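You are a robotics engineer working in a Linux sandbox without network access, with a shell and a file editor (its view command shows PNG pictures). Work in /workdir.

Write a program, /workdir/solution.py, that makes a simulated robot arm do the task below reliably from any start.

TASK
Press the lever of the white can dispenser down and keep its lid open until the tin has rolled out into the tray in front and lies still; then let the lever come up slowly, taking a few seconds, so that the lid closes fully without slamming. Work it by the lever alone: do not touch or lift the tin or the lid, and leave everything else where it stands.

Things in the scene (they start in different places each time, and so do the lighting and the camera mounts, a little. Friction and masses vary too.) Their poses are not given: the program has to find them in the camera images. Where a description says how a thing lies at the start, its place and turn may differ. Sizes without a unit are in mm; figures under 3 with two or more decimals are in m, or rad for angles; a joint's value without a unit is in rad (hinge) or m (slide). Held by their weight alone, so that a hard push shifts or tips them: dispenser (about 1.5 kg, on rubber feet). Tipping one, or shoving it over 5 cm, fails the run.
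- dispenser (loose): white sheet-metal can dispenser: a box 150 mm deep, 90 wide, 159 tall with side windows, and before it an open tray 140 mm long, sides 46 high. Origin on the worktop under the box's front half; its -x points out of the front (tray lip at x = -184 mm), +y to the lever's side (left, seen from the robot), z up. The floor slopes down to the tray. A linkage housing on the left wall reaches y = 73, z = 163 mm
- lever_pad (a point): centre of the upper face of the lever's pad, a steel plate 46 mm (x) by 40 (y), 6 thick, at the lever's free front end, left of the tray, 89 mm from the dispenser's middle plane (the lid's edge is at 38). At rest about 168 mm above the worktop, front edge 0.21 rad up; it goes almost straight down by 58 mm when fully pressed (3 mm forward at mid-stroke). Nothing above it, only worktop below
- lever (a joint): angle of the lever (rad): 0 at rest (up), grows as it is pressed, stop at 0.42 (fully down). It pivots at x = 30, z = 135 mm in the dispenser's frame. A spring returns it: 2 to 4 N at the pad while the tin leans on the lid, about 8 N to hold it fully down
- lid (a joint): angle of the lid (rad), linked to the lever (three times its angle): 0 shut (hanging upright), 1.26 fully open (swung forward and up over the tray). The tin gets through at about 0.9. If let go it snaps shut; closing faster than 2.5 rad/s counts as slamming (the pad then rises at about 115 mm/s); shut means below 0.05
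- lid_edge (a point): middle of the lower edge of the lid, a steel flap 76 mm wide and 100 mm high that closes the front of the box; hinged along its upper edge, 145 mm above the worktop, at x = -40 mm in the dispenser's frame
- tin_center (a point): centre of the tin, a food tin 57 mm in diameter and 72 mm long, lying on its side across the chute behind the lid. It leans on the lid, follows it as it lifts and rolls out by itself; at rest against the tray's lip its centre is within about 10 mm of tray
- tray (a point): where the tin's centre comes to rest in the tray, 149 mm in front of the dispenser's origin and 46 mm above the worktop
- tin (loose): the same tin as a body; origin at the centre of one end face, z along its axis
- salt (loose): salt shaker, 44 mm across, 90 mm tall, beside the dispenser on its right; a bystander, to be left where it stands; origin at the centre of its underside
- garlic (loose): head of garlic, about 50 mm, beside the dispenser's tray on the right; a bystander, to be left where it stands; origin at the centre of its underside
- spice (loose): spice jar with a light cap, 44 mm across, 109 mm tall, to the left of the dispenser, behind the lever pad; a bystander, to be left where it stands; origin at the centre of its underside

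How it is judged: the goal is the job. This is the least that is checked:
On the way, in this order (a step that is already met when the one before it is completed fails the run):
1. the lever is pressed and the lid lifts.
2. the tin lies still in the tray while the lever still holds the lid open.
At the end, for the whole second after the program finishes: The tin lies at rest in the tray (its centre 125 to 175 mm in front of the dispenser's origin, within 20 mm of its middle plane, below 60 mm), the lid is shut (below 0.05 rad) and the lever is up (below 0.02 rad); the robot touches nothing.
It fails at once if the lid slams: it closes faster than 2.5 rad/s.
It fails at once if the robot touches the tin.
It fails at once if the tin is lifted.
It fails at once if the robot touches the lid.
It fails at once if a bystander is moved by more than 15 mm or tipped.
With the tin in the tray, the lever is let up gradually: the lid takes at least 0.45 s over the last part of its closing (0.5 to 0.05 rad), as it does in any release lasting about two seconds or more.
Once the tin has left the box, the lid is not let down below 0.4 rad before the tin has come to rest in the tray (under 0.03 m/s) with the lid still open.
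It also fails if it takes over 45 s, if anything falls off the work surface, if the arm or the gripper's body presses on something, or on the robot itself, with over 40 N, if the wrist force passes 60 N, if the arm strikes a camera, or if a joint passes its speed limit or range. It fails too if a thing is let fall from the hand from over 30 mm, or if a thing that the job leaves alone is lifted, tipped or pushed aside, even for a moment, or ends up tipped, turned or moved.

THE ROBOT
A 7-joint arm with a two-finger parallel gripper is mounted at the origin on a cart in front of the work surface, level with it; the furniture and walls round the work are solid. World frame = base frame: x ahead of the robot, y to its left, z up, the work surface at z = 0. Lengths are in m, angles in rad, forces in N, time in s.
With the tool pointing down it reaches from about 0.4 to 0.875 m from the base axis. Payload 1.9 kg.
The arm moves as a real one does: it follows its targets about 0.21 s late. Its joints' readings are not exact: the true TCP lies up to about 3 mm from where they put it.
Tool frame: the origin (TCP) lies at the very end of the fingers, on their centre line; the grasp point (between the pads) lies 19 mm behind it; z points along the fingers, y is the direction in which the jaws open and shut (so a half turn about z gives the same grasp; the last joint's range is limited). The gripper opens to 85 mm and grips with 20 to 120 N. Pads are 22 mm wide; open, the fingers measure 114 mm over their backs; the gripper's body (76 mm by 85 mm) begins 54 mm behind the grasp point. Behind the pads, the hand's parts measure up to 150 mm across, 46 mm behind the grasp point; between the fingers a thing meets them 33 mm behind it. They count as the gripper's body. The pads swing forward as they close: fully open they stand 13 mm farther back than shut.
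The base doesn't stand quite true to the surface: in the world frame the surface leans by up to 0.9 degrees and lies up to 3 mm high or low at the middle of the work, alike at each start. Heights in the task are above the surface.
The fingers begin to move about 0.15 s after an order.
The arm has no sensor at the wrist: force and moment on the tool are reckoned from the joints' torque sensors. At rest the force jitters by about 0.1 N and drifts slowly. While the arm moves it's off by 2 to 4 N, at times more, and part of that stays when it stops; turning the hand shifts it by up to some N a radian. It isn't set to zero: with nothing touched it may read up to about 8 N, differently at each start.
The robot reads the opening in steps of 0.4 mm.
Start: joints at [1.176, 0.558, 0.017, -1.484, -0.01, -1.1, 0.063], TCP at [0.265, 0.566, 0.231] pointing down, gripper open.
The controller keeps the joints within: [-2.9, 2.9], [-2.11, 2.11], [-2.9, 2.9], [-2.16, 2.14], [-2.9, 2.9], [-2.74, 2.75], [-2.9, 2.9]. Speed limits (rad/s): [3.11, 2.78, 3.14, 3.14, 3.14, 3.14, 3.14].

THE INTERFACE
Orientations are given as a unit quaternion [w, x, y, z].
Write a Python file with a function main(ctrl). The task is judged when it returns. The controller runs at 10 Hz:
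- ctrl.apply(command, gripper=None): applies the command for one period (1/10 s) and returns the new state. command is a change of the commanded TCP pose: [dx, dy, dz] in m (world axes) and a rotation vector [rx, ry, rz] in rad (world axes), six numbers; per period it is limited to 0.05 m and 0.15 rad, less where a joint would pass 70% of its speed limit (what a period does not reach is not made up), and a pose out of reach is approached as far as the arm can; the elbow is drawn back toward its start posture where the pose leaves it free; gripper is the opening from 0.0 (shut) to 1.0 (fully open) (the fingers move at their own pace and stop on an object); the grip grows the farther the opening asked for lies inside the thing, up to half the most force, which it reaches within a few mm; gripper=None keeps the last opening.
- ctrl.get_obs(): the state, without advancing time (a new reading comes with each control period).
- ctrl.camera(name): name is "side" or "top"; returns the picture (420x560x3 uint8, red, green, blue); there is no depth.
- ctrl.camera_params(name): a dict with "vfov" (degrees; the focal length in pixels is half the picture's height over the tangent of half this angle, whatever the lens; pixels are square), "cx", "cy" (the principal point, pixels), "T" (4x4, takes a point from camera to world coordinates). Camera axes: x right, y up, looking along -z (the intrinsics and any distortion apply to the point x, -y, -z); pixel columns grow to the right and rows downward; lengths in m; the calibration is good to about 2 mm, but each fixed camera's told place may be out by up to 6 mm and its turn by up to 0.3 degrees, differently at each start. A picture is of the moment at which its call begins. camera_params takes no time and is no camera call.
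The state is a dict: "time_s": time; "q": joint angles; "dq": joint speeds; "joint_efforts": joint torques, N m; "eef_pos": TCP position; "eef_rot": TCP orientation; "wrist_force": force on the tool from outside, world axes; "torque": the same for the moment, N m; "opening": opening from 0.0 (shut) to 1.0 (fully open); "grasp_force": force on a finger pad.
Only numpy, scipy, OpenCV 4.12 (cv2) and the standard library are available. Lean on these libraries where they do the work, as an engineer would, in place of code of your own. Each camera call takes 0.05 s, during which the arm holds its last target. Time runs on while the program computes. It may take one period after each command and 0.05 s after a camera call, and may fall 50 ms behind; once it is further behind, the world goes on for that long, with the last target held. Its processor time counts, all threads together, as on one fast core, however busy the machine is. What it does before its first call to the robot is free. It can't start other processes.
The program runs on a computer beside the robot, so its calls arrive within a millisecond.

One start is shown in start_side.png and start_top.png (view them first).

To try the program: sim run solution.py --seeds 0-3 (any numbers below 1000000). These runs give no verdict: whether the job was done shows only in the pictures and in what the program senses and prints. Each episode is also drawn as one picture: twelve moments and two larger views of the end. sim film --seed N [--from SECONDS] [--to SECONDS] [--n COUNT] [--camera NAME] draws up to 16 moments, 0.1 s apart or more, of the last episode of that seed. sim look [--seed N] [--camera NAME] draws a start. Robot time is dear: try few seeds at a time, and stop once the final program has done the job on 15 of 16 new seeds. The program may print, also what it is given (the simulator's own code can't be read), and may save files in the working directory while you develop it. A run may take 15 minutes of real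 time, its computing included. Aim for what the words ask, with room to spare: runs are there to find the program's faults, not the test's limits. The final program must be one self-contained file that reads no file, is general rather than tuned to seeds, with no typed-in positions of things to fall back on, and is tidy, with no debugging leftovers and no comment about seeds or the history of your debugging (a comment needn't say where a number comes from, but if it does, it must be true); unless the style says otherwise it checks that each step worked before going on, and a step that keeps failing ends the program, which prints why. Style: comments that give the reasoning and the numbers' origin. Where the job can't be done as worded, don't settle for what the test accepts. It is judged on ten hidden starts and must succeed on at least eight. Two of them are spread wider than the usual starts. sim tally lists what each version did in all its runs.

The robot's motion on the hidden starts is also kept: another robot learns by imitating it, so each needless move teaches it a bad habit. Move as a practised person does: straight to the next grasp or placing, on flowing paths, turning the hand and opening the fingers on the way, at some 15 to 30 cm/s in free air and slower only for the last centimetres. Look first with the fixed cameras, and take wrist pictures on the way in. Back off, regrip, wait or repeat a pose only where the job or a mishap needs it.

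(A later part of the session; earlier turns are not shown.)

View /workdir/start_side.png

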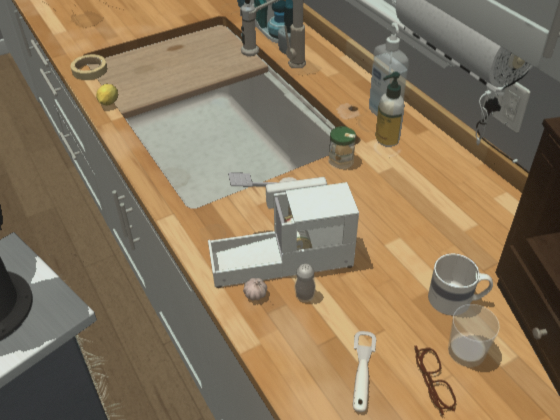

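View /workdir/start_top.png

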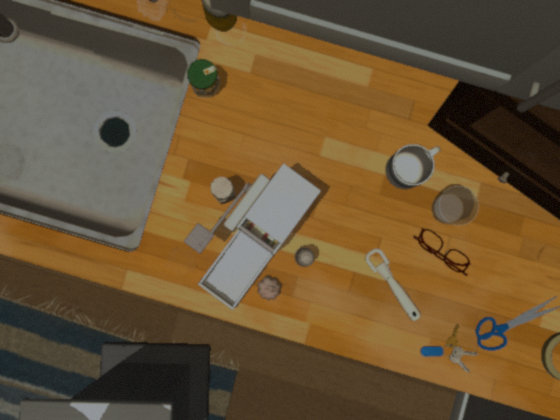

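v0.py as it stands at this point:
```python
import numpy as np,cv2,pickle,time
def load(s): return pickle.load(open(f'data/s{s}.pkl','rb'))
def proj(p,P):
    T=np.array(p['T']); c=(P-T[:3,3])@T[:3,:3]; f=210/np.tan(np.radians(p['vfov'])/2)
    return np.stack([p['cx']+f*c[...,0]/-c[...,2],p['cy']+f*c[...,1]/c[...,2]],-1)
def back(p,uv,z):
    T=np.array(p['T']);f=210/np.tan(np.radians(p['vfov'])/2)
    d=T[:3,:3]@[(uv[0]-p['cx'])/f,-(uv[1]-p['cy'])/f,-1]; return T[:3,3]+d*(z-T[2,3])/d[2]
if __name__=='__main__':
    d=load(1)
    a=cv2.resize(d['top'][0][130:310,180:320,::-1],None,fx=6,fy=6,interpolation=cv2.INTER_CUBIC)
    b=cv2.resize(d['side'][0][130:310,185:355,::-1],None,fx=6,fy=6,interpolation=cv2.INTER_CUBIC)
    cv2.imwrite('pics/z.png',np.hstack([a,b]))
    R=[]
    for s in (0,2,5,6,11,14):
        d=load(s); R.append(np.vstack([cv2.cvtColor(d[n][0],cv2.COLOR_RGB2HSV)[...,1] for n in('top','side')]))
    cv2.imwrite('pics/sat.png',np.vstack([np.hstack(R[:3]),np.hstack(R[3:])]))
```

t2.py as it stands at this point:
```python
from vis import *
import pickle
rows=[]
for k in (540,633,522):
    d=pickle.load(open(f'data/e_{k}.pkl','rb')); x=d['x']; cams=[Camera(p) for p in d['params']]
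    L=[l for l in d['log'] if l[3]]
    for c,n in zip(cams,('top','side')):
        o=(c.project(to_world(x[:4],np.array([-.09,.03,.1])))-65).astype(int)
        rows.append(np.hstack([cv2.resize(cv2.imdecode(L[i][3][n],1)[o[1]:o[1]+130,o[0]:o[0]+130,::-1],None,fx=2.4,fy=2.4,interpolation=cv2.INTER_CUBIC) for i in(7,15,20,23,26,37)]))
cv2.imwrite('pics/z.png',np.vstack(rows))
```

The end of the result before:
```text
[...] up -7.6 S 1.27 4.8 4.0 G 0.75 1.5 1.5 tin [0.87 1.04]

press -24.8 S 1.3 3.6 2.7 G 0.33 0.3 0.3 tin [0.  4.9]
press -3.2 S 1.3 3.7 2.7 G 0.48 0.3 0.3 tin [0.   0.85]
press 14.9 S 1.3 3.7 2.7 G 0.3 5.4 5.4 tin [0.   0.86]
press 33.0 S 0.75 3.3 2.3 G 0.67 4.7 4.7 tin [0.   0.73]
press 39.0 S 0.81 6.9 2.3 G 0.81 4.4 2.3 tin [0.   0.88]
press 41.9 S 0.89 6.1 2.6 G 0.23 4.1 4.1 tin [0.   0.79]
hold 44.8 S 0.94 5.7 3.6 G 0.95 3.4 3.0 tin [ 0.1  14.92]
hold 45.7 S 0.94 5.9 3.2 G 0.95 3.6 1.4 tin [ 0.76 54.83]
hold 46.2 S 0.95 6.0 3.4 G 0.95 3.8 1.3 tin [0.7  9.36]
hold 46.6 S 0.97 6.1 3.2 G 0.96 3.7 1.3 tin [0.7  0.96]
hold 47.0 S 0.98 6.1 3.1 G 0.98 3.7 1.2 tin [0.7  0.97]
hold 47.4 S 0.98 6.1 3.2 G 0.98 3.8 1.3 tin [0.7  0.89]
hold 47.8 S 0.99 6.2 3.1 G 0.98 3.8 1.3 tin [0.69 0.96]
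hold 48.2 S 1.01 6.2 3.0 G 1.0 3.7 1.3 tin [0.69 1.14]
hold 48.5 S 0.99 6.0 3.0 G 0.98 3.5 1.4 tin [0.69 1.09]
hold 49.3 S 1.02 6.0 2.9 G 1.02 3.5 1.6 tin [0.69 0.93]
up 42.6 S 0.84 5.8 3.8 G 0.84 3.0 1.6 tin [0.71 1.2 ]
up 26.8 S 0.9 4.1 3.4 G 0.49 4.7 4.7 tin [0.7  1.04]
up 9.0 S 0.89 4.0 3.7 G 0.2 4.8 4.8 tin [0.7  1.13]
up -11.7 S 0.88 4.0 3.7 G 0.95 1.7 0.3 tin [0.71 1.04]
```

```bash
cd /workdir; cat > solution.py <<'E'
"""Dispense a tin: press the dispenser's lever, wait for the tin, let the lever up slowly.

The dispenser is found by fitting its outline to both fixed cameras. The shut fingertips
then press the pad, while the side camera watches the lid's angle and the tin in the tray.

The lever is never pressed onto its stop. The pad lies some 45 mm outside the feet and the
dispenser's weight (15 N) acts some 40 mm inside them, so about 13 N would tip it, and the
spring alone takes 8 N. Units: m, rad, s, N.
"""
import cv2
import numpy as np
from scipy.ndimage import map_coordinates
from scipy.optimize import least_squares
from scipy.spatial.transform import Rotation

cv2.setNumThreads(1)

# --- The dispenser in its own frame, from the task's description ---
PIVOT = np.array([0.030, 0.089, 0.135])  # the lever's axis, in the pad's middle plane
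LEVER_REST = 0.21                        # the lever's slope when up
LEVER_ARM = 0.139                        # 58 mm of stroke over 0.42 rad
PAD_RISE = 0.004                         # puts the pad's face at the given 168 mm
HINGE = np.array([-0.040, 0.0, 0.145])
LID_PER_DEPTH = 1.26 / 0.058             # lid angle per metre of stroke

# --- The press ---
# The tin passes at a lid angle of 0.9 and the stop is at 1.26: aim midway, 8 mm from each.
LID_GOAL = 1.08
LID_BAND = (1.03, 1.14)
PRESS_DEPTH = LID_GOAL / LID_PER_DEPTH
MAX_DEPTH = 0.055   # short of the 58 mm stroke by the arm's 3 mm of uncertainty
TRIM_STEP = 0.0007  # per look; small, since the arm answers more than one look late
FORCE_LIMIT = 18.0  # a normal press peaks near 10 N and the reading may be 4 N off
TIN_TIMEOUT = 6.0   # the tin normally settles within a second
ATTEMPTS = 2

# --- Motion ---
PERIOD = 0.1
TRAVEL_SPEED = 0.28
ACCELERATION = 0.35
PRESS_SPEED = 0.035
RELEASE_SPEED = 0.018  # the stroke takes 3 s; slamming begins at 0.115 m/s
LIFT_SPEED = 0.15
APPROACH_HEIGHT = 0.012  # fingertips over the pad where they must be going slowly
CLEAR_HEIGHT = 0.050

# --- Picture thresholds, each between the two levels measured in trial presses ---
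LID_CONTRAST = 2.4  # edge gain: 3 or more along the lid, up to 1.7 from shadows
TIN_SHARE = 0.4     # coloured share of the tray's end: about 0.7 or more with the tin, 0 without
TIN_MOTION = 3.0    # grey levels between looks: about 1 at rest, 9 or more as it settles
STILL_LOOKS = 4     # 0.6 s, so that the turning point of a bounce is not taken for rest


class StepFailed(Exception):
    """A step did not have its effect; the message says which."""


# ---------------------------------------------------------------- geometry

def pad_point(lever, along=0.0, across=0.0):
    """A point of the pad's upper face (by default its centre) at a lever angle."""
    slope, radius = LEVER_REST - lever, LEVER_ARM + along
    c, s = np.cos(slope), np.sin(slope)
    return PIVOT + [PAD_RISE * s - radius * c, across, radius * s + PAD_RISE * c]


def pad_at_depth(depth):
    """The pad's centre, pressed down by `depth`; a negative depth is straight above it."""
    slope = np.arcsin(np.sin(LEVER_REST) - max(depth, 0.0) / LEVER_ARM)
    return pad_point(LEVER_REST - slope) - [0, 0, min(depth, 0.0)]


def cuboid(xs, ys, zs):
    return np.array([[x, y, z] for x in xs for y in ys for z in zs])


# Convex parts that make up the outline. The feet's height and the housing's extent are
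# read off the pictures; the other sizes are given.
PARTS = (
    cuboid((-0.044, 0.106), (-0.045, 0.045), (0.006, 0.159)),   # box
    cuboid((-0.184, -0.044), (-0.045, 0.045), (0.006, 0.046)),  # tray
    cuboid((-0.053, 0.064), (0.045, 0.067), (0.112, 0.163)),    # linkage housing
    np.array([pad_point(0, along, across) - [0, 0, down] for along, across, down
              in cuboid((-0.023, 0.023), (-0.020, 0.020), (0, 0.006))]),
)


def to_world(pose, points):
    """Dispenser frame to world; pose is (x, y, z, yaw)."""
    c, s = np.cos(pose[3]), np.sin(pose[3])
    return points @ np.array([[c, s, 0], [-s, c, 0], [0, 0, 1]]) + pose[:3]


class Camera:
    def __init__(self, ctrl, name):
        params = ctrl.camera_params(name)
        self.image = ctrl.camera(name)
        self.T = np.array(params["T"])
        self.focal = self.image.shape[0] / 2 / np.tan(np.radians(params["vfov"]) / 2)
        self.centre = np.array([params["cx"], params["cy"]])
        self.shift = np.zeros(2)  # the mount's error in pixels, found with the pose

    def project(self, points):
        p = (points - self.T[:3, 3]) @ self.T[:3, :3]
        return self.centre + self.shift + self.focal * p[..., :2] * [-1, 1] / p[..., 2:]


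def resample(image, pixels):
    return cv2.remap(image, pixels.astype(np.float32), None, cv2.INTER_LINEAR)


def saturation(image):
    """Tells white and steel from wood and from the tin's label, in light and in shadow."""
    return cv2.cvtColor(image, cv2.COLOR_RGB2HSV)[..., 1].astype(np.float32) / 255


# ---------------------------------------------------------------- finding the dispenser

def coarse_pose(top):
    """Best match of the dispenser's plan, pale inside and wood around, at any yaw."""
    cell, half = 0.006, 36  # the template spans 216 mm each way, enough for the tray
    xs, ys = np.arange(0.1, 1.1, cell), np.arange(-1.0, 0.4, cell)  # the camera's field
    # A plane between tray and roof keeps the parallax of both small.
    plane = np.stack(np.broadcast_arrays(xs[None], ys[:, None], 0.10), -1)
    pale = np.clip((0.55 - saturation(top.image)) / 0.2, 0, 1)
    pale = resample(pale, top.project(plane))
    matches = []
    for yaw in np.radians(np.arange(-180, 180, 5)):
        plan = np.zeros((2 * half + 1, 2 * half + 1), np.uint8)
        for part in PARTS:
            cells = to_world([0, 0, 0, yaw], part)[:, :2] / cell + half
            cv2.fillConvexPoly(plan, cv2.convexHull(np.round(cells).astype(np.int32)), 1)
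        ring = cv2.dilate(plan, np.ones((7, 7), np.uint8)) - plan
        template = (plan / plan.sum() - ring / ring.sum()).astype(np.float32)
        _, score, _, (i, j) = cv2.minMaxLoc(cv2.matchTemplate(pale, template, cv2.TM_CCORR))
        matches.append((score, xs[i + half], ys[j + half], 0.0, yaw))
    return np.array(max(matches)[1:])


def outline(camera, pose):
    """Model points on the dispenser's outline, and their outward normals in the picture."""
    corners = [camera.project(to_world(pose, part)).astype(np.float32) for part in PARTS]
    hulls = [cv2.convexHull(uv, returnPoints=False)[:, 0] for uv in corners]
    polygons = [uv[hull] for uv, hull in zip(corners, hulls)]
    points, normals = [], []
    for part, uv, hull in zip(PARTS, corners, hulls):
        for i, j in zip(hull, np.roll(hull, -1)):
            side = uv[j] - uv[i]
            length = np.linalg.norm(side)
            normal = np.array([side[1], -side[0]]) / length
            for t in np.arange(2, length - 2, 2.5) / length:
                beyond = (uv[i] + t * side + 2 * normal).tolist()
                if all(cv2.pointPolygonTest(p, beyond, False) < 0 for p in polygons):
                    points.append(part[i] + t * (part[j] - part[i]))
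                    normals.append(normal)
    return np.array(points), np.array(normals)


def match_outline(camera, pose, reach):
    """Pair each outline point with the sharpest pale-to-wood step within `reach` pixels."""
    points, normals = outline(camera, pose)
    uv = camera.project(to_world(pose, points))
    steps = np.linspace(-reach, reach, int(8 * reach) + 1)
    sat = saturation(camera.image)
    inner, outer = (
        map_coordinates(sat, (uv[:, None] + (steps + d)[:, None] * normals[:, None]).T[::-1],
                        order=1) for d in (-1, 1))
    rise = outer - inner
    edges = uv + steps[rise.argmax(0), None] * normals
    found = rise.max(0) > 0.1  # there is no step against the sink or a grey bystander
    return points[found], normals[found], edges[found], found.mean()


def fit_pose(cameras, pose):
    """Refine the pose in both pictures; also returns the share of each outline that is seen.

    Each camera gets an image shift for its mount's error and a swelling of the outline for
    blur. Their prior of 2.5 pixels (about 5 mm) splits any disagreement between the cameras.
    """
    def residuals(x, matches):
        gaps = []
        for camera, slack, (points, normals, edges, _) in zip(cameras, x[4:].reshape(-1, 3),
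                                                              matches):
            camera.shift = slack[:2]
            offsets = camera.project(to_world(x[:4], points)) - edges
            gaps.append((offsets * normals).sum(1) + slack[2])
        gaps = np.concatenate(gaps)
        # Only the edges are weighted robustly: the priors must hold. The worktop is at 0 +- 3 mm.
        return np.r_[0.5 * gaps / (1 + gaps ** 2) ** 0.25, x[4:] / 2.5, x[2] / 0.003]

    x = np.r_[pose, np.zeros(6)]
    for reach in (10, 5, 2.5):
        matches = [match_outline(camera, x[:4], reach) for camera in cameras]
        x = least_squares(residuals, x, args=(matches,),
                          x_scale=[0.002] * 3 + [0.02] + [1] * 6).x
        for camera, slack in zip(cameras, x[4:].reshape(-1, 3)):
            camera.shift = slack[:2]
    return x[:4], [match[3] for match in matches]


def find_dispenser(ctrl):
    """The dispenser's pose, and the side camera aligned with it."""
    top, side = Camera(ctrl, "top"), Camera(ctrl, "side")
    pose, seen = fit_pose((top, side), coarse_pose(top))
    # From the side, much of the outline may lie against the sink.
    if seen[0] < 0.6 or seen[1] < 0.35:
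        raise StepFailed(f"dispenser not recognised (outline seen: {seen[0]:.0%} from the top, "
                         f"{seen[1]:.0%} from the side)")
    return pose, side


# ---------------------------------------------------------------- watching lid and tin

class Watcher:
    """Reads lid and tin from side pictures, against the one taken before the press."""

    ANGLES = np.arange(0.15, 1.3, 0.01)  # nearer shut, the lid merges with the box's front

    def __init__(self, side, pose):
        # The lid's two sides and lower edge (100 by 76 mm), as pixels for each angle.
        t, a = np.linspace(0, 1, 20), self.ANGLES[:, None]
        self.lid_edges = []
        for down, across in ((0.03 + 0.07 * t, -0.038), (0.03 + 0.07 * t, 0.038),
                             (0.1, -0.036 + 0.072 * t)):
            edge = np.stack(np.broadcast_arrays(-down * np.sin(a), across, -down * np.cos(a)), -1)
            uv = side.project(to_world(pose, HINGE + edge))
            span = uv[:, -1:] - uv[:, :1]
            normal = span[..., ::-1] * [1, -1] / np.linalg.norm(span, axis=2, keepdims=True)
            self.lid_edges.append((uv + normal, uv - normal))
        # A patch at the tin's resting place, where the empty tray shows plain white.
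        xs, ys = np.meshgrid(np.linspace(-0.170, -0.130, 20), np.linspace(-0.032, 0.010, 20))
        self.tray = side.project(to_world(pose, np.dstack([xs, ys, np.full_like(xs, 0.046)])))
        self.shut_contrast = self.edge_contrast(side.image)
        self.empty_tray = self.last_tray = resample(side.image, self.tray)

    def edge_contrast(self, image):
        # The root favours an edge present all along the lid over a short, strong one.
        steps = [resample(image, a).astype(float) - resample(image, b) for a, b in self.lid_edges]
        return np.sqrt(np.linalg.norm(steps, axis=3)).mean(axis=(0, 2))

    def open_lid_angle(self, image, at_least=0.0):
        """The lid's angle, or None if it is not seen standing open that far."""
        gain = (self.edge_contrast(image) - self.shut_contrast) * (self.ANGLES >= at_least)
        return self.ANGLES[gain.argmax()] if gain.max() > LID_CONTRAST else None

    def tin_state(self, image):
        """Whether the tin is at the tray's lip, and whether it lay still since the last look."""
        tray = resample(image, self.tray)
        coloured = saturation(tray) - saturation(self.empty_tray) > 0.12
        change = cv2.absdiff(tray, self.last_tray).mean()
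        self.last_tray = tray
        return coloured.mean() > TIN_SHARE, change < TIN_MOTION


# ---------------------------------------------------------------- moving

class Arm:
    """Commands the hand, pointing down with its fingers shut, as (x, y, z, yaw)."""

    def __init__(self, ctrl):
        self.ctrl = ctrl
        self.obs = ctrl.get_obs()
        x_axis = Rotation.from_quat(self.obs["eef_rot"], scalar_first=True).apply([1, 0, 0])
        self.target = np.r_[self.obs["eef_pos"], np.arctan2(x_axis[1], x_axis[0])]
        self.idle_force = self.obs["wrist_force"][2]

    def step(self, target):
        change = target - self.target
        self.obs = self.ctrl.apply(np.r_[change[:3], 0, 0, change[3]], gripper=0.0)
        self.target = target

    def check_load(self):
        load = self.obs["wrist_force"][2] - self.idle_force
        if load > FORCE_LIMIT:
            raise StepFailed(f"the fingers met {load:.0f} N, more than the lever's spring")


def timed(path, speed_limits):
    """One target per period along a dense path, from rest to rest without a halt between."""
    s = np.r_[0, np.cumsum(np.linalg.norm(np.diff(path[:, :3], axis=0), axis=1))]
    limits = np.r_[0, speed_limits[1:-1], 0]
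    # Each point's speed must be reachable from every other point's limit.
    v = np.sqrt((limits ** 2 + 2 * ACCELERATION * np.abs(s[:, None] - s)).min(1))
    t = np.r_[0, np.cumsum(2 * np.diff(s) / (v[1:] + v[:-1]))]
    ticks = np.linspace(0, t[-1], int(np.ceil(t[-1] / PERIOD)) + 1)[1:]
    return np.column_stack([np.interp(ticks, t, column) for column in path.T])


class Lever:
    """The hand's poses along the lever's stroke, by depth below the pad's resting height."""

    def __init__(self, pose):
        self.pose = pose
        self.pad = to_world(pose, pad_at_depth(0.0))
        # With the jaws across the lever, the hand's wide part stays clear of the housing and
        # above the lid. Of the two such turns, the one nearer the arm's heading spares the wrist.
        heading = np.arctan2(self.pad[1], self.pad[0])
        self.yaw = heading + (pose[3] - heading + np.pi / 2) % np.pi - np.pi / 2

    def hand(self, depth):
        return np.r_[to_world(self.pose, pad_at_depth(depth)), self.yaw]

    def depth(self, position):
        return self.pad[2] - position[2]


def swing(start, end):
    """An arc about the base, which keeps within reach, bending into a vertical descent."""
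    def polar(p):
        return np.r_[np.hypot(p[0], p[1]), np.arctan2(p[1], p[0]), p[2:]]

    above = np.r_[end[:2], max(start[2], end[2]), end[3]]
    u = np.linspace(0, 1, 200)[:, None]
    radius, angle, z, yaw = ((1 - u) ** 2 * polar(start) + 2 * u * (1 - u) * polar(above)
                             + u ** 2 * polar(end)).T
    return np.column_stack([radius * np.cos(angle), radius * np.sin(angle), z, yaw])


def press(arm, lever):
    """Swing over to the pad and press it, in one movement."""
    approach = swing(arm.target, lever.hand(-APPROACH_HEIGHT))[:-1]
    stroke = [lever.hand(d) for d in np.linspace(-APPROACH_HEIGHT, PRESS_DEPTH, 60)]
    limits = np.r_[np.full(len(approach), TRAVEL_SPEED), np.full(len(stroke), PRESS_SPEED)]
    for target in timed(np.vstack([approach, stroke]), limits):
        arm.step(target)
        if lever.depth(target) > -APPROACH_HEIGHT:
            arm.check_load()


def hold_until_tin_rests(ctrl, arm, lever, watcher):
    """Keep the lid in its band until the tin lies still at the tray's lip.

    The depth is trimmed by the lid's angle, since the pad's height is only known to a few
    mm and the loaded arm creeps downward by up to 2 mm/s.
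    """
    deadline = arm.obs["time_s"] + TIN_TIMEOUT
    still_looks, lid_seen = 0, False
    arm.step(arm.target)  # the arm runs 0.2 s late and is still finishing its stroke
    while arm.obs["time_s"] < deadline:
        image = ctrl.camera("side")
        in_tray, still = watcher.tin_state(image)
        still_looks = still_looks + 1 if in_tray and still else 0
        if still_looks >= STILL_LOOKS:
            return
        depth = lever.depth(arm.obs["eef_pos"])
        lid = watcher.open_lid_angle(image, at_least=0.7)
        lid_seen |= lid is not None
        if lid is None:
            lid = depth * LID_PER_DEPTH
        trim = 0.0
        if lid > LID_BAND[1] or depth > MAX_DEPTH:
            trim = -TRIM_STEP
        elif lid < LID_BAND[0] and lever.depth(arm.target) + TRIM_STEP < MAX_DEPTH:
            trim = TRIM_STEP
        arm.step(lever.hand(lever.depth(arm.target) + trim))
        arm.check_load()
    raise StepFailed("the tin did not come to rest in the tray" if lid_seen
                     else "the lid did not open")


def release(arm, lever):
    """Let the lever up slowly, then lift the fingers clear of the pad."""
    depths = np.linspace(lever.depth(arm.target), -CLEAR_HEIGHT, 100)
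    # Rising under load, the arm trails its target by about 10 mm: stay slow that much longer.
    limits = np.where(depths > -APPROACH_HEIGHT, RELEASE_SPEED, LIFT_SPEED)
    for target in timed(np.array([lever.hand(d) for d in depths]), limits):
        arm.step(target)


def check_result(ctrl, arm, lever, watcher):
    if lever.depth(arm.obs["eef_pos"]) > -APPROACH_HEIGHT:
        raise StepFailed("the fingers did not come clear of the pad")
    image = ctrl.camera("side")
    if watcher.open_lid_angle(image) is not None:
        raise StepFailed("the lid still seems to stand open")
    if not watcher.tin_state(image)[0]:
        raise StepFailed("the tin is no longer seen in the tray")


def dispense(ctrl, arm):
    pose, side = find_dispenser(ctrl)
    lever, watcher = Lever(pose), Watcher(side, pose)
    try:
        press(arm, lever)
        hold_until_tin_rests(ctrl, arm, lever, watcher)
    except StepFailed:
        release(arm, lever)  # the lid must not slam after a mishap either
        raise
    release(arm, lever)
    return lever, watcher


def main(ctrl):
    arm = Arm(ctrl)
    for attempt in range(1, ATTEMPTS + 1):
        try:
            lever, watcher = dispense(ctrl, arm)
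            break
        except StepFailed as failure:
            print(f"Attempt {attempt} failed: {failure}.")
    else:
        print("Giving up.")
        return
    # The tin is out, so pressing again could not mend anything found here.
    try:
        check_result(ctrl, arm, lever, watcher)
        print("Done: the tin lies in the tray and the lid is shut.")
    except StepFailed as failure:
        print(f"Stopping: {failure}.")
E
cat > t5.py <<'E'
from solution import *
import pickle
from v0 import load
class F:
    def __init__(s,d): s.d=d
    def camera(s,n): return s.d[n][0]
    def camera_params(s,n): return s.d[n][1]
def run(d):
    c=F(d); t,sd=Camera(c,'top'),Camera(c,'side'); p,seen=fit_pose((t,sd),coarse_pose(t)); print(p.round(4),np.round(seen,2)); return p
for s in range(16): p=run(load(s))
for k in (540,633,522):
    d=pickle.load(open(f'data/e_{k}.pkl','rb')); l=[l for l in d['log'] if l[3]][0]
    print('arm in view',d['x'][:4].round(4)); run({n:(cv2.imdecode(l[3][n],1),q) for n,q in zip(('top','side'),d['params'])})
E
python3 t5.py
cat > dbg_tail.py <<'E'

_main=main
def main(ctrl):
    import pickle
    log=[];pics=[];info={}
    class C:
        def apply(s,c,gripper=None):
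            o=ctrl.apply(c,gripper); log.append((np.array(c),o)); return o
        def camera(s,n):
            i=ctrl.camera(n); pics.append((n,ctrl.get_obs(),i)); return i
        get_obs=staticmethod(ctrl.get_obs); camera_params=staticmethod(ctrl.camera_params)
    _main(C())
    pickle.dump((log,pics,{n:ctrl.camera_params(n) for n in('top','side')}),open('/workdir/data/r_%d.pkl'%(int(abs(ctrl.camera_params('top')['T'][0][3])*1e9)%1000000),'wb'))
E
cat > an.py <<'E'
from solution import *
import pickle,glob,os,sys
np.set_printoptions(precision=2,suppress=True,linewidth=200)
tiles=[]
fs=sorted(glob.glob('data/r_*.pkl'),key=os.path.getmtime)
for f in fs:
    log,pics,par=pickle.load(open(f,'rb'))
    class F:
        camera=staticmethod(lambda n:pics[n=='side'][2]); camera_params=staticmethod(lambda n:par[n])
    pose,side=find_dispenser(F); W=Watcher(side,pose); L=Lever(pose)
    print(f,pose)
    R=[]
    for n,o,i in pics[2:]:
        tr=resample(i,W.tray); ch=cv2.absdiff(tr,W.last_tray).mean(); W.tin_state(i); g=W.edge_contrast(i)-W.shut_contrast
        R.append((L.depth(o['eef_pos'])*1000,W.open_lid_angle(i,.7) or 0,g.max(),(saturation(tr)-saturation(W.empty_tray)>.12).mean(),ch))
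    print(np.array(R).T)
    t=np.array([o['time_s'] for _,o in log]); D=np.array([L.depth(o['eef_pos']) for _,o in log]); k=D.argmax()
    up=-np.diff(D)/np.diff(t); m=(np.arange(len(up))>k)&(D[:-1]>-.002)
    print('  release s %.1f, max up mm/s %.0f, maxdepth %.1f, Fz %.1f'%(m.sum()*.1,up[m].max()*1000,D.max()*1000,max(o['wrist_force'][2] for _,o in log)-log[0][1]['wrist_force'][2]))
    if len(sys.argv)>1 and f==fs[0]:
        for c,o in log: print(round(o['time_s'],2),c[:3]*1e4,(o['eef_pos']-L.pad)*1000,o['wrist_force'])
    o=(side.project(to_world(pose,np.array([-.1,.03,.1])))-60).astype(int)
    tiles.append(cv2.resize(pics[-2][2][o[1]:o[1]+120,o[0]:o[0]+120,::-1],None,fx=3.5,fy=3.5,interpolation=cv2.INTER_CUBIC))
while len(tiles)%4: tiles.append(tiles[0]*0)
cv2.imwrite('pics/z.png',np.vstack([np.hstack(tiles[i:i+4]) for i in range(0,len(tiles),4)]))
E
cat solution.py dbg_tail.py > dbg.py; sim run dbg.py --seeds 2,5,6,14; python3 an.py v
```

View /workdir/pics/z.png

```text
[ 5.165e-01 -3.475e-01  3.000e-04 -8.404e-01] [0.98 0.77]
[ 0.541  -0.3356  0.001  -0.1835] [0.98 0.86]
[ 0.5796 -0.2898  0.0021 -0.7832] [0.97 0.67]
[ 0.6025 -0.3189  0.0009 -0.4358] [0.98 0.66]
[ 6.337e-01 -3.371e-01  4.000e-04 -7.933e-01] [0.98 0.72]
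[ 0.5651 -0.2552  0.0015 -0.6494] [0.9  0.58]
[ 0.5669 -0.4282  0.0026 -0.5831] [0.99 0.93]
[ 0.5237 -0.31    0.0007 -0.689 ] [0.99 0.71]
[ 5.538e-01 -3.079e-01  5.000e-04 -2.964e-01] [0.99 0.68]
[ 6.426e-01 -2.822e-01  6.000e-04 -3.023e-01] [0.98 0.64]
[ 0.618  -0.3724  0.0014 -0.7456] [0.97 0.82]
[ 0.5222 -0.3486  0.0023 -0.8254] [0.98 0.76]
[ 0.4973 -0.4189  0.0013 -0.7241] [0.99 0.93]
[ 0.5619 -0.3291  0.0008 -0.6658] [0.97 0.74]
[ 0.5435 -0.3014  0.0007 -0.2397] [0.98 0.69]
[ 0.5516 -0.303   0.0009 -0.8159] [0.99 0.68]
arm in view [ 0.541  -0.3356  0.001  -0.1835]
[ 0.5411 -0.3356  0.0007 -0.1841] [0.86 0.83]
arm in view [ 6.337e-01 -3.370e-01  4.000e-04 -7.934e-01]
[ 0.6336 -0.3369  0.0011 -0.7937] [0.91 0.71]
arm in view [ 0.5222 -0.3486  0.0023 -0.8254]
[ 0.5223 -0.3481  0.0019 -0.8253] [0.88 0.77]
seed 2: ran (12.25 s, 0.1 s of it while the program computed)
  peaks (forces smoothed over 0.04 s; joint_speed as a share of its limit): {'wrist_N': 9.1, 'joint_speed': 0.14}
  printed:
    Done: the tin lies in the tray and the lid is shut.
seed 5: ran (12.17 s, 0.12 s of it while the program computed)
  peaks (forces smoothed over 0.04 s; joint_speed as a share of its limit): {'wrist_N': 8.91, 'joint_speed': 0.13}
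  printed:
    Done: the tin lies in the tray and the lid is shut.
seed 6: ran (12.83 s, 0.08 s of it while the program computed)
  peaks (forces smoothed over 0.04 s; joint_speed as a share of its limit): {'wrist_N': 8.94, 'joint_speed': 0.14}
  printed:
    Done: the tin lies in the tray and the lid is shut.
seed 14: ran (12.34 s, 0.09 s of it while the program computed)
  peaks (forces smoothed over 0.04 s; joint_speed as a share of its limit): {'wrist_N': 9.31, 'joint_speed': 0.14}
  printed:
    Done: the tin lies in the tray and the lid is shut.
seed 2 drawn, picture: /workdir/pics/film_24_2.png
seed 5 drawn, picture: /workdir/pics/film_24_5.png
seed 6 drawn, picture: /workdir/pics/film_24_6.png
seed 14 drawn, picture: /workdir/pics/film_24_14.png
4 run
data/r_148401.pkl [ 0.54 -0.3   0.   -0.24]
[[ 47.49  48.82  49.53  50.13  50.43  50.69 -45.95]
 [  0.98   1.02   1.05   1.05   1.07   1.07   0.  ]
 [  7.48   7.13   6.97   6.98   6.91   6.92   0.79]
 [  0.43   0.74   0.73   0.74   0.74   0.73   0.74]
 [ 57.03  40.3    0.57   0.58   0.59   0.58   1.14]]
  release s 3.0, max up mm/s 34, maxdepth 51.1, Fz 8.4
0.29 [ 34.09 -22.13  -0.01] [-197.73  755.89   62.72] [ 2.03  0.56 -0.4 ]
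0.39 [ 34.09 -22.13  -0.01] [-197.73  755.89   62.77] [ 2.03  0.57 -0.48]
0.49 [ 64.16 -42.8   -0.03] [-196.17  755.18   62.98] [ 2.08  1.13 -0.17]
0.59 [ 96.88 -66.6   -0.07] [-191.22  752.73   63.48] [ 1.16  3.17 -1.8 ]
0.69 [125.67 -90.85  -0.16] [-182.39  748.13   64.38] [-0.03  2.11 -2.35]
0.79 [ 149.83 -114.66   -0.28] [-171.57  741.56   64.71] [ 0.93  1.25 -1.62]
0.89 [ 172.27 -141.08   -0.48] [-159.19  731.15   63.82] [ 0.5   1.07 -1.21]
0.99 [ 192.83 -171.38   -0.76] [-144.24  718.89   63.29] [ 1.63  0.16 -1.29]
1.09 [ 198.79 -192.98   -1.07] [-127.03  704.26   63.  ] [ 1.66  2.32 -0.51]
1.19 [ 189.9  -202.33   -1.36] [-108.23  687.31   62.89] [1.32 3.06 1.35]
1.29 [ 180.36 -210.88   -1.67] [-89.06 668.6   62.83] [0.46 2.74 0.8 ]
1.39 [ 170.41 -219.     -2.  ] [-70.33 648.57  62.72] [ 0.12  0.8  -2.41]
1.49 [ 159.74 -226.9    -2.36] [-52.4  627.53  62.56] [ 0.96  0.76 -0.7 ]
1.59 [ 148.97 -234.1    -2.74] [-35.44 605.62  62.37] [ 1.91  2.52 -0.2 ]
1.69 [ 137.57 -240.97   -3.16] [-19.51 582.91  62.14] [1.03 0.7  0.05]
1.79 [ 125.83 -247.3    -3.62] [ -4.66 559.46  61.87] [ 1.14  2.57 -1.65]
1.89 [ 113.78 -253.06   -4.11] [  9.05 535.33  61.56] [ 0.7   0.28 -1.5 ]
1.99 [ 101.34 -258.28   -4.65] [ 21.59 510.57  61.21] [ 0.62  1.19 -1.2 ]
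2.09 [  88.6  -262.91   -5.25] [ 32.92 485.23  60.8 ] [ 1.3   2.16 -0.57]
2.19 [  75.51 -266.96   -5.91] [ 43.01 459.37  60.34] [-1.08  1.1  -1.03]
2.29 [  62.12 -270.37   -6.64] [ 51.82 433.04  59.82] [ 0.41 -0.36 -0.62]
2.39 [  48.55 -273.11   -7.46] [ 59.33 406.32  59.23] [-0.2   2.78 -1.16]
2.49 [  34.74 -275.18   -8.38] [ 65.49 379.26  58.57] [ 2.39  0.83 -0.81]
2.59 [  20.71 -276.56   -9.43] [ 70.29 351.93  57.82] [1.34 0.97 0.05]
2.69 [   6.58 -277.21  -10.62] [ 73.72 324.39  56.98] [ 1.4   2.75 -0.11]
2.79 [  -7.75 -277.12  -12.01] [ 75.74 296.71  56.04] [ 0.84  1.36 -1.24]
2.89 [ -22.09 -276.27  -13.65] [ 76.35 268.98  54.97] [0.64 3.85 0.02]
2.99 [ -36.46 -274.64  -15.59] [ 75.53 241.25  53.77] [0.49 2.76 0.09]
3.09 [ -50.88 -272.19  -17.98] [ 73.27 213.62  52.39] [ 1.1   2.13 -0.51]
3.19 [ -65.24 -268.89  -20.99] [ 69.58 186.15  50.81] [0.69 1.39 1.1 ]
3.29 [ -79.38 -264.72  -24.89] [ 64.45 158.92  48.99] [ 1.09  2.48 -1.54]
3.39 [ -92.05 -256.16  -29.85] [ 57.9  132.04  46.85] [ 1.45  3.63 -1.02]
3.49 [ -93.35 -223.62  -33.13] [ 49.99 105.77  44.33] [ 1.18  0.25 -0.68]
3.59 [ -88.19 -187.29  -36.16] [41.13 81.1  41.42] [1.66 2.43 0.75]
3.69 [ -78.75 -152.09  -39.57] [32.03 59.18 38.17] [ 2.05  1.92 -2.68]
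3.79 [ -65.43 -117.4   -43.68] [23.38 40.56 34.85] [1.16 1.26 0.54]
3.89 [-48.12 -81.84 -48.93] [15.71 25.36 31.53] [-0.62  1.57  1.02]
3.99 [-25.01 -41.16 -53.19] [ 9.24 13.46 28.21] [0.99 0.57 0.69]
4.09 [ -2.96  -4.81 -40.22] [ 3.82  4.21 24.04] [1.25 2.45 0.38]
4.19 [  0.     0.   -34.69] [ 0.68 -0.18 18.41] [2.   0.82 0.83]
4.29 [  0.     0.   -34.69] [ 0.38  0.25 12.82] [1.79 2.05 1.04]
4.39 [ -0.33   0.08 -34.67] [0.59 1.14 8.36] [ 1.36  0.72 -0.73]
4.49 [ -6.78   1.66 -33.95] [0.73 1.76 4.55] [1.57 0.99 1.35]
4.59 [ -6.79   1.66 -33.98] [0.35 1.6  1.03] [1.07 2.03 0.68]
4.69 [ -5.97   1.46 -34.14] [-0.3   1.38 -2.26] [0.75 2.94 4.98]
4.79 [ -5.13   1.25 -34.29] [-0.98  1.46 -5.58] [0.98 4.23 4.53]
4.89 [ -4.3    1.05 -34.41] [-1.64  1.54 -9.07] [1.66 5.08 4.46]
4.99 [ -3.48   0.85 -34.5 ] [ -2.22   1.63 -12.61] [0.16 5.51 5.54]
5.09 [ -2.62   0.64 -34.58] [ -2.7    1.76 -16.1 ] [-0.22  6.26  5.5 ]
5.19 [ -1.79   0.44 -34.64] [ -3.1    1.86 -19.55] [1.2  5.36 5.21]
5.29 [ -0.96   0.23 -34.68] [ -3.42   1.94 -23.01] [0.98 6.49 5.45]
5.39 [ -0.11   0.03 -34.69] [ -3.67   2.01 -26.48] [0.03 4.32 3.83]
5.49 [  0.73  -0.18 -34.68] [ -3.84   2.07 -29.96] [0.36 4.52 5.53]
5.59 [  1.57  -0.38 -34.65] [ -3.91   2.07 -33.42] [0.02 4.83 4.49]
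5.69 [  2.41  -0.59 -34.6 ] [ -3.9    2.04 -36.88] [-0.22  5.36  5.  ]
5.79 [  3.2   -0.78 -34.04] [ -3.82   2.   -40.34] [-0.56  5.26  5.75]
5.89 [  1.91  -0.47 -17.11] [ -3.66   1.95 -43.74] [-0.68  5.33  6.87]
5.99 [0. 0. 0.] [ -3.49   1.89 -46.54] [-0.11  4.17  7.3 ]
6.14 [ 0.79 -0.19 -6.6 ] [ -3.39   1.86 -48.53] [-0.53  4.82  7.63]
6.29 [ 0.83 -0.2  -6.63] [ -3.31   1.84 -49.3 ] [-1.16  5.47  7.96]
6.44 [-0.05  0.01  0.37] [ -3.24   1.82 -49.98] [-1.25  5.43  7.57]
6.59 [-0.05  0.01  0.38] [ -3.21   1.81 -50.34] [-1.26  5.08  7.39]
6.74 [-0.05  0.01  0.38] [ -3.19   1.81 -50.61] [-1.    5.9   7.55]
6.89 [-1.13  0.28  9.19] [ -3.18   1.8  -50.85] [-0.97  5.51  7.35]
6.99 [-1.85  0.45 16.23] [ -3.18   1.78 -50.96] [-1.05  5.45  7.4 ]
7.09 [-1.81  0.44 17.67] [ -3.15   1.73 -51.06] [-1.59  5.9   6.87]
7.19 [-1.59  0.39 17.69] [ -3.1    1.67 -50.99] [-2.98  6.7   6.74]
7.29 [-1.36  0.33 17.71] [ -3.29   1.73 -49.79] [-0.52  6.71  6.39]
7.39 [-1.15  0.28 17.73] [ -3.48   1.8  -48.05] [-0.8   6.56  5.95]
7.49 [-0.93  0.23 17.74] [ -3.67   1.86 -46.33] [1.27 6.36 5.25]
7.59 [-0.71  0.17 17.76] [ -3.84   1.92 -44.69] [2.03 5.97 5.13]
7.69 [-0.48  0.12 17.76] [ -4.     1.98 -43.06] [4.2 5.3 4.1]
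7.79 [-0.27  0.07 17.77] [ -4.14   2.03 -41.45] [5.18 4.11 4.43]
7.89 [-0.05  0.01 17.77] [ -4.45   2.02 -39.85] [6.52 3.47 5.71]
7.99 [ 0.18 -0.04 17.77] [ -4.97   1.96 -38.29] [7.9  2.83 4.84]
8.09 [ 0.4  -0.1  17.77] [ -5.54   1.94 -36.75] [7.97 2.66 5.79]
8.19 [ 0.61 -0.15 17.76] [ -6.16   1.97 -35.24] [8.23 2.71 5.52]
8.29 [ 0.83 -0.2  17.75] [ -6.81   2.04 -33.77] [6.66 1.67 5.66]
8.39 [ 1.06 -0.26 17.74] [ -7.49   2.15 -32.32] [5.65 1.   6.25]
8.49 [ 1.28 -0.31 17.72] [ -7.77   2.19 -30.64] [4.42 2.08 6.28]
8.59 [ 1.49 -0.37 17.7 ] [ -7.69   2.17 -28.86] [4.95 1.93 5.07]
8.69 [ 1.71 -0.42 17.68] [ -7.63   2.16 -27.16] [4.29 2.01 5.23]
8.79 [ 1.94 -0.47 17.66] [ -7.54   2.15 -25.42] [4.25 1.72 4.27]
8.89 [ 2.16 -0.53 17.63] [ -7.2    2.11 -22.53] [1.03 2.6  3.18]
8.99 [ 2.37 -0.58 17.6 ] [ -6.72   1.99 -19.09] [-2.36  3.67  3.69]
9.09 [ 2.59 -0.63 17.57] [ -6.47   1.93 -16.85] [-1.55  2.6   4.89]
9.19 [ 2.81 -0.69 17.53] [ -6.24   1.88 -15.14] [-1.37  3.13  4.24]
9.29 [ 3.03 -0.74 17.5 ] [ -6.     1.83 -13.46] [-2.36  2.58  5.67]
9.39 [ 3.24 -0.79 17.46] [ -5.74   1.77 -11.74] [-2.71  2.63  4.54]
9.49 [ 3.46 -0.85 17.41] [ -5.46   1.7  -10.  ] [-2.33  2.63  5.44]
9.59 [ 3.68 -0.9  17.36] [-5.15  1.64 -8.27] [-2.67  3.35  5.24]
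9.69 [ 3.85 -0.94 17.32] [-4.82  1.56 -6.54] [-3.47  2.87  5.85]
9.79 [ 1.64 -0.4  17.58] [-4.47  1.48 -4.82] [-3.93  3.39  4.66]
9.89 [ 0.    0.   17.77] [-4.13  1.39 -3.1 ] [-3.15  3.03  3.75]
9.99 [ 0.    0.   17.77] [-3.78  1.31 -1.32] [-3.17  4.38  3.99]
10.09 [ 0.    0.   17.77] [-2.98  1.08  0.64] [ 1.08  2.08 -1.11]
10.19 [ 0.    0.   17.77] [-1.64  0.77  3.37] [ 0.77  0.41 -0.43]
10.29 [ 0.    0.   17.77] [-0.81  0.55  6.11] [ 0.98  0.96 -0.44]
10.39 [ 0.    0.   19.58] [-0.37  0.43  8.52] [ 0.43  0.86 -1.54]
10.49 [ 0.    0.   43.02] [-0.16  0.39 10.73] [ 0.55  0.75 -1.49]
10.59 [ 0.    0.   77.72] [-0.16  0.41 13.7 ] [ 0.85  1.1  -0.57]
10.69 [  0.     0.   106.57] [-0.16  0.41 18.84] [-0.04  1.34 -1.59]
10.79 [ 0.    0.   85.21] [ 0.02  0.36 26.76] [-0.15  2.92 -1.9 ]
10.89 [ 0.    0.   50.89] [ 0.38  0.25 35.79] [ 2.17  2.14 -0.47]
10.99 [ 0.    0.   17.42] [ 0.59  0.19 43.29] [ 1.63  2.35 -1.2 ]
data/r_284290.pkl [ 0.57 -0.26  0.   -0.65]
[[ 47.39  48.7   49.46  50.11  50.63  51.1  -45.98]
 [  0.96   1.01   1.03   1.04   1.06   1.07   0.  ]
 [  3.96   3.49   3.48   3.74   3.54   3.59   1.14]
 [  0.35   0.8    0.8    0.79   0.8    0.8    0.81]
 [ 54.84  63.35   0.68   0.73   0.91   0.91   4.84]]
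  release s 3.0, max up mm/s 33, maxdepth 51.9, Fz 8.0
data/r_60377.pkl [ 0.57 -0.43  0.   -0.58]
[[ 47.34  48.67  49.38  49.97  50.46  50.9  -46.01]
 [  0.97   1.02   1.04   1.06   1.07   1.08   0.  ]
 [  6.27   5.47   5.5    5.46   5.48   5.52   0.78]
 [  0.26   0.76   0.77   0.76   0.76   0.76   0.76]
 [ 59.71  43.4    0.66   0.8    1.08   0.85   2.23]]
  release s 2.9, max up mm/s 36, maxdepth 51.6, Fz 7.4
data/r_937522.pkl [ 0.58 -0.29  0.   -0.78]
[[ 47.32  48.68  49.47  50.09  50.64  51.15 -46.06]
 [  0.96   1.03   1.05   1.06   1.07   1.08   0.  ]
 [  3.88   5.01   5.31   5.61   5.37   5.1    1.41]
 [  0.32   0.81   0.81   0.81   0.81   0.81   0.82]
 [ 53.38  63.2    0.68   0.77   0.73   0.68   2.15]]
  release s 3.0, max up mm/s 37, maxdepth 51.9, Fz 9.2
```

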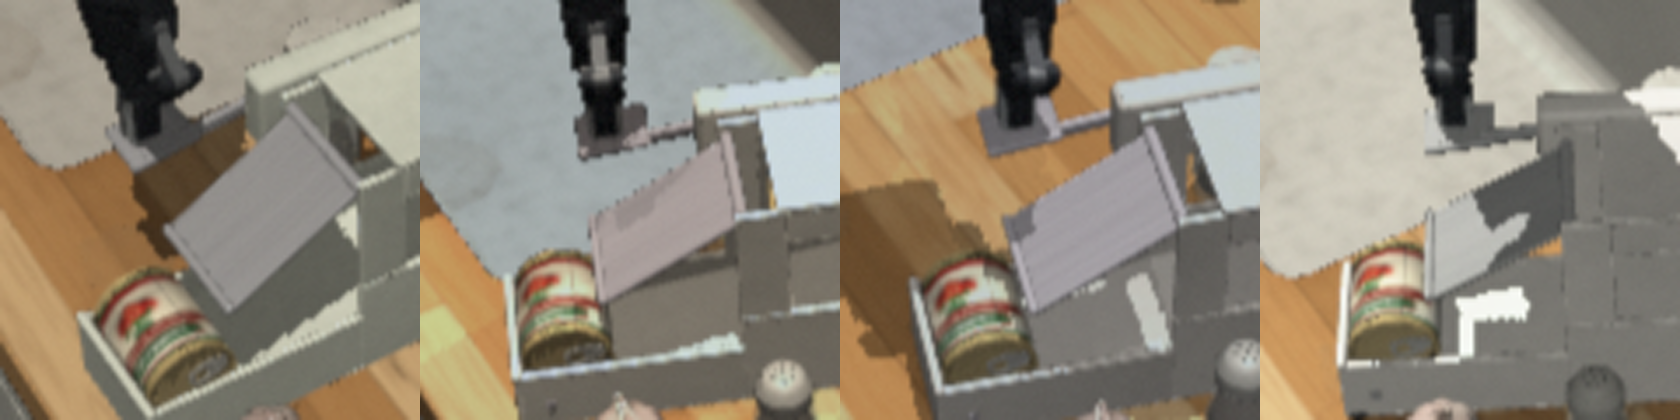

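```bash
cd /workdir; python3 - <<'E'
s=open('solution.py').read()
s=s.replace('''    still_looks, lid_seen = 0, False
''','''    asked, still_looks, lid_seen = PRESS_DEPTH, 0, False
''')
s=s.replace('''        trim = 0.0
        if lid > LID_BAND[1] or depth > MAX_DEPTH:
            trim = -TRIM_STEP
        elif lid < LID_BAND[0] and lever.depth(arm.target) + TRIM_STEP < MAX_DEPTH:
            trim = TRIM_STEP
        arm.step(lever.hand(lever.depth(arm.target) + trim))
''','''        if lid > LID_BAND[1] or depth > MAX_DEPTH:
            asked -= TRIM_STEP
        elif lid < LID_BAND[0]:
            asked = min(asked + TRIM_STEP, MAX_DEPTH)
        arm.step(lever.hand(asked))
''')
s=s[:s.index('def dispense')]+'''def dispense(ctrl, arm):
    """Do the job; a press that leaves the tray empty is repeated after a fresh look."""
    for attempt in range(1, ATTEMPTS + 1):
        pose, side = find_dispenser(ctrl)
        lever, watcher = Lever(pose), Watcher(side, pose)
        try:
            press(arm, lever)
            hold_until_tin_rests(ctrl, arm, lever, watcher)
        except StepFailed as failure:
            release(arm, lever)  # the lid must not slam after a mishap either
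            tin_is_out = watcher.tin_state(ctrl.camera("side"))[0]
            if tin_is_out or attempt == ATTEMPTS:
                raise
            print(f"Trying again: {failure}.")
        else:
            release(arm, lever)
            check_result(ctrl, arm, lever, watcher)
            return


def main(ctrl):
    try:
        dispense(ctrl, Arm(ctrl))
        print("Done: the tin lies in the tray and the lid is shut.")
    except StepFailed as failure:
        print(f"Stopping: {failure}.")
'''
a=s.index('    top, side = Camera(ctrl, "top")'); b=s.index('# ---------------------------------------------------------------- watching')
s=s[:a]+'''    for _ in range(ATTEMPTS):
        top, side = Camera(ctrl, "top"), Camera(ctrl, "side")
        pose, seen = fit_pose((top, side), coarse_pose(top))
        # From the side, much of the outline may lie against the sink.
        if seen[0] > 0.65 and seen[1] > 0.35:
            return pose, side
    raise StepFailed(f"dispenser not recognised (outline seen: {seen[0]:.0%} from the top, "
                     f"{seen[1]:.0%} from the side)")


'''+s[b:]
open('solution.py','w').write(s)
E
cat > t6.py <<'E'
from solution import *
from v0 import load
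class F:
    def __init__(s,d): s.d=d
    def camera(s,n): return s.d[n][0]
    def camera_params(s,n): return s.d[n][1]
def run(d):
    c=F(d); t,sd=Camera(c,'top'),Camera(c,'side'); p,seen=fit_pose((t,sd),coarse_pose(t)); return p,np.round(seen,2),(t,sd)
for s in (0,2,5,6,9,12):
    d=load(s); p,_,cams=run(d); out=[]
    for g in ([.5,.5,.5],[1.4,1.4,1.4],[1.1,1,.8],[.85,1,1.2]):
        q,seen,_=run({n:(np.clip(d[n][0]*np.array(g),0,255).astype(np.uint8),d[n][1]) for n in('top','side')}); out.append((round(np.linalg.norm(q[:2]-p[:2])*1000,1),seen.tolist()))
    for c in cams:
        cv2.fillConvexPoly(c.image,cv2.convexHull(c.project(to_world(p,np.vstack(PARTS)*[1.1,1.1,1])).astype(np.int32)),(170,110,40))
    print(s,out,'absent:',run(d)[1])
E
python3 t6.py
cat solution.py - > miss.py <<'E'

_f=find_dispenser; _n=[0]
_L=Lever
def Lever(pose):
    _n[0]+=1
    return _L(np.r_[to_world(pose,np.array([-.055,.01,0])),pose[3]] if _n[0]==1 else pose)
E
sim run miss.py --seeds 7
```

```text
0 [(np.float64(0.1), [0.98, 0.77]), (np.float64(0.1), [0.98, 0.77]), (np.float64(0.1), [0.98, 0.76]), (np.float64(0.4), [0.98, 0.56])] absent: [0.45 0.13]
2 [(np.float64(0.0), [0.97, 0.67]), (np.float64(0.1), [0.97, 0.66]), (np.float64(0.0), [0.97, 0.66]), (np.float64(0.0), [0.94, 0.55])] absent: [0.14 0.06]
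5 [(np.float64(0.1), [0.9, 0.59]), (np.float64(0.1), [0.9, 0.64]), (np.float64(0.1), [0.9, 0.65]), (np.float64(339.5), [0.28, 0.32])] absent: [0.23 0.14]
6 [(np.float64(0.1), [0.99, 0.93]), (np.float64(0.0), [0.99, 0.93]), (np.float64(0.0), [0.99, 0.92]), (np.float64(0.5), [0.96, 0.71])] absent: [0.   0.23]
9 [(np.float64(0.1), [0.98, 0.64]), (np.float64(0.0), [0.98, 0.64]), (np.float64(0.1), [0.98, 0.64]), (np.float64(0.7), [0.94, 0.51])] absent: [0.07 0.02]
12 [(np.float64(0.0), [0.98, 0.93]), (np.float64(0.1), [0.99, 0.92]), (np.float64(0.0), [0.98, 0.92]), (np.float64(0.2), [0.94, 0.67])] absent: [0.11 0.02]
seed 7: ran (25.1 s)
  peaks (forces smoothed over 0.04 s; joint_speed as a share of its limit): {'wrist_N': 9.49, 'joint_speed': 0.14}
  printed:
    Trying again: the lid did not open.
    Done: the tin lies in the tray and the lid is shut.
seed 7 drawn, picture: /workdir/pics/film_25_7.png
1 run
```

```bash
cd /workdir; python3 - <<'E'
s=open('solution.py').read()
a=s.index('def saturation'); b=s.index('# ---------------------------------------------------------------- finding')
s=s[:a]+'''def warmth(image):
    """Red over blue, 0 to 1: tells wood and the tin from white and steel, lit or in shadow."""
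    red, _, blue = cv2.split(image.astype(np.float32))
    return np.maximum(red - blue, 0) / np.maximum(red, 1)


'''+s[b:]
s=s.replace('saturation(','warmth(').replace('sat = warmth','warm = warmth').replace('map_coordinates(sat,','map_coordinates(warm,')
s=s.replace('> 0.12\n','> 0.2  # more than a shadow adds\n')
open('solution.py','w').write(s)
E
sed -i 's/saturation(/warmth(/g; s/>.12)/>.2)/' an.py; python3 t6.py; python3 t5.py; python3 an.py
python3 - <<'E'
from solution import *
import pickle
for k in (540,633,522):
    d=pickle.load(open(f'data/e_{k}.pkl','rb'))
    class F:
        camera=staticmethod(lambda n:d['ims'][n=='side']); camera_params=staticmethod(lambda n:d['params'][n=='side'])
    pose,side=find_dispenser(F); W=Watcher(side,pose)
    L=[l for l in d['log'] if l[3]]
    for i in (0,15,30):
        df=warmth(resample(cv2.imdecode(L[i][3]['side'],1),W.tray))-warmth(W.empty_tray); print(k,i,(df>.2).mean(),df.max())
E
```

```text
0 [(np.float64(0.1), [0.98, 0.77]), (np.float64(0.2), [0.98, 0.77]), (np.float64(0.0), [0.98, 0.76]), (np.float64(0.2), [0.98, 0.75])] absent: [0.   0.19]
2 [(np.float64(0.0), [0.97, 0.67]), (np.float64(0.1), [0.97, 0.66]), (np.float64(0.1), [0.97, 0.66]), (np.float64(0.2), [0.96, 0.63])] absent: [0.14 0.06]
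5 [(np.float64(0.1), [0.9, 0.65]), (np.float64(0.1), [0.9, 0.66]), (np.float64(0.0), [0.9, 0.65]), (np.float64(470.8), [0.12, 0.03])] absent: [0.08 0.03]
6 [(np.float64(0.1), [0.99, 0.93]), (np.float64(0.0), [0.99, 0.93]), (np.float64(0.0), [0.99, 0.92]), (np.float64(0.1), [0.97, 0.83])] absent: [0.02 0.19]
9 [(np.float64(0.1), [0.99, 0.62]), (np.float64(0.1), [0.99, 0.62]), (np.float64(0.2), [0.98, 0.6]), (np.float64(0.5), [0.96, 0.56])] absent: [0.04 0.03]
12 [(np.float64(0.1), [0.99, 0.93]), (np.float64(0.2), [0.99, 0.93]), (np.float64(0.0), [0.98, 0.92]), (np.float64(0.3), [0.96, 0.84])] absent: [0.06 0.02]
[ 5.165e-01 -3.475e-01  4.000e-04 -8.403e-01] [0.98 0.77]
[ 0.541  -0.3356  0.001  -0.1835] [0.99 0.86]
[ 0.5796 -0.2898  0.0022 -0.7832] [0.97 0.67]
[ 0.6025 -0.3189  0.0009 -0.4357] [0.98 0.66]
[ 6.336e-01 -3.371e-01  3.000e-04 -7.941e-01] [0.99 0.73]
[ 0.5652 -0.255   0.0015 -0.6486] [0.9  0.65]
[ 0.5669 -0.4281  0.0025 -0.5836] [0.99 0.93]
[ 5.236e-01 -3.101e-01  6.000e-04 -6.887e-01] [0.99 0.71]
[ 5.538e-01 -3.079e-01  4.000e-04 -2.964e-01] [0.99 0.69]
[ 6.426e-01 -2.822e-01  5.000e-04 -3.026e-01] [0.99 0.63]
[ 0.618  -0.3724  0.0015 -0.7456] [0.97 0.82]
[ 0.5222 -0.3486  0.0023 -0.8255] [0.98 0.76]
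[ 0.4972 -0.4189  0.0014 -0.7243] [0.99 0.92]
[ 0.5619 -0.3291  0.0008 -0.6658] [0.97 0.74]
[ 0.5435 -0.3015  0.0007 -0.2397] [0.98 0.69]
[ 0.5516 -0.303   0.0009 -0.8161] [0.99 0.69]
arm in view [ 0.541  -0.3356  0.001  -0.1835]
[ 0.5411 -0.3356  0.0007 -0.1842] [0.86 0.83]
arm in view [ 6.337e-01 -3.370e-01  4.000e-04 -7.934e-01]
[ 0.6335 -0.3369  0.001  -0.794 ] [0.92 0.72]
arm in view [ 0.5222 -0.3486  0.0023 -0.8254]
[ 0.5224 -0.348   0.0021 -0.8256] [0.88 0.77]
data/r_148401.pkl [ 0.54 -0.3   0.   -0.24]
[[ 47.51  48.83  49.55  50.14  50.45  50.7  -45.93]
 [  0.98   1.02   1.05   1.05   1.07   1.07   0.  ]
 [  7.47   7.13   6.99   6.99   6.88   6.9    0.79]
 [  0.33   0.55   0.55   0.56   0.55   0.55   0.56]
 [ 57.03  40.3    0.57   0.57   0.59   0.58   1.13]]
  release s 3.0, max up mm/s 34, maxdepth 51.1, Fz 8.4
data/r_284290.pkl [ 0.57 -0.26  0.   -0.65]
[[ 47.4   48.71  49.47  50.11  50.63  51.1  -45.98]
 [  0.96   1.01   1.03   1.04   1.06   1.07   0.  ]
 [  4.     3.47   3.48   3.71   3.52   3.6    1.13]
 [  0.38   0.75   0.76   0.74   0.75   0.76   0.76]
 [ 55.1   63.48   0.66   0.74   0.88   0.93   4.82]]
  release s 3.0, max up mm/s 33, maxdepth 51.9, Fz 8.0
data/r_60377.pkl [ 0.57 -0.43  0.   -0.58]
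[[ 47.27  48.61  49.31  49.91  50.39  50.83 -46.08]
 [  0.96   1.02   1.04   1.06   1.07   1.08   0.  ]
 [  6.28   5.52   5.52   5.52   5.53   5.54   0.8 ]
 [  0.24   0.65   0.65   0.65   0.65   0.65   0.65]
 [ 59.63  43.54   0.66   0.78   1.03   0.85   2.15]]
  release s 2.9, max up mm/s 36, maxdepth 51.6, Fz 7.4
data/r_937522.pkl [ 0.58 -0.29  0.   -0.78]
[[ 47.34  48.69  49.49  50.1   50.65  51.16 -46.05]
 [  0.96   1.03   1.05   1.06   1.07   1.07   0.  ]
 [  3.89   5.01   5.31   5.63   5.38   5.1    1.41]
 [  0.29   0.58   0.59   0.58   0.59   0.58   0.59]
 [ 53.39  63.2    0.67   0.78   0.74   0.68   2.14]]
  release s 3.0, max up mm/s 37, maxdepth 51.9, Fz 9.2
540 0 0.0 -0.0003419444
540 15 0.0 -0.0037606806
540 30 0.595 0.3970927
633 0 0.0 0.10244922
633 15 0.0 0.11032332
633 30 0.7525 0.40307343
522 0 0.0 0.024030782
522 15 0.0 0.023120813
522 30 0.4575 0.28279728
```

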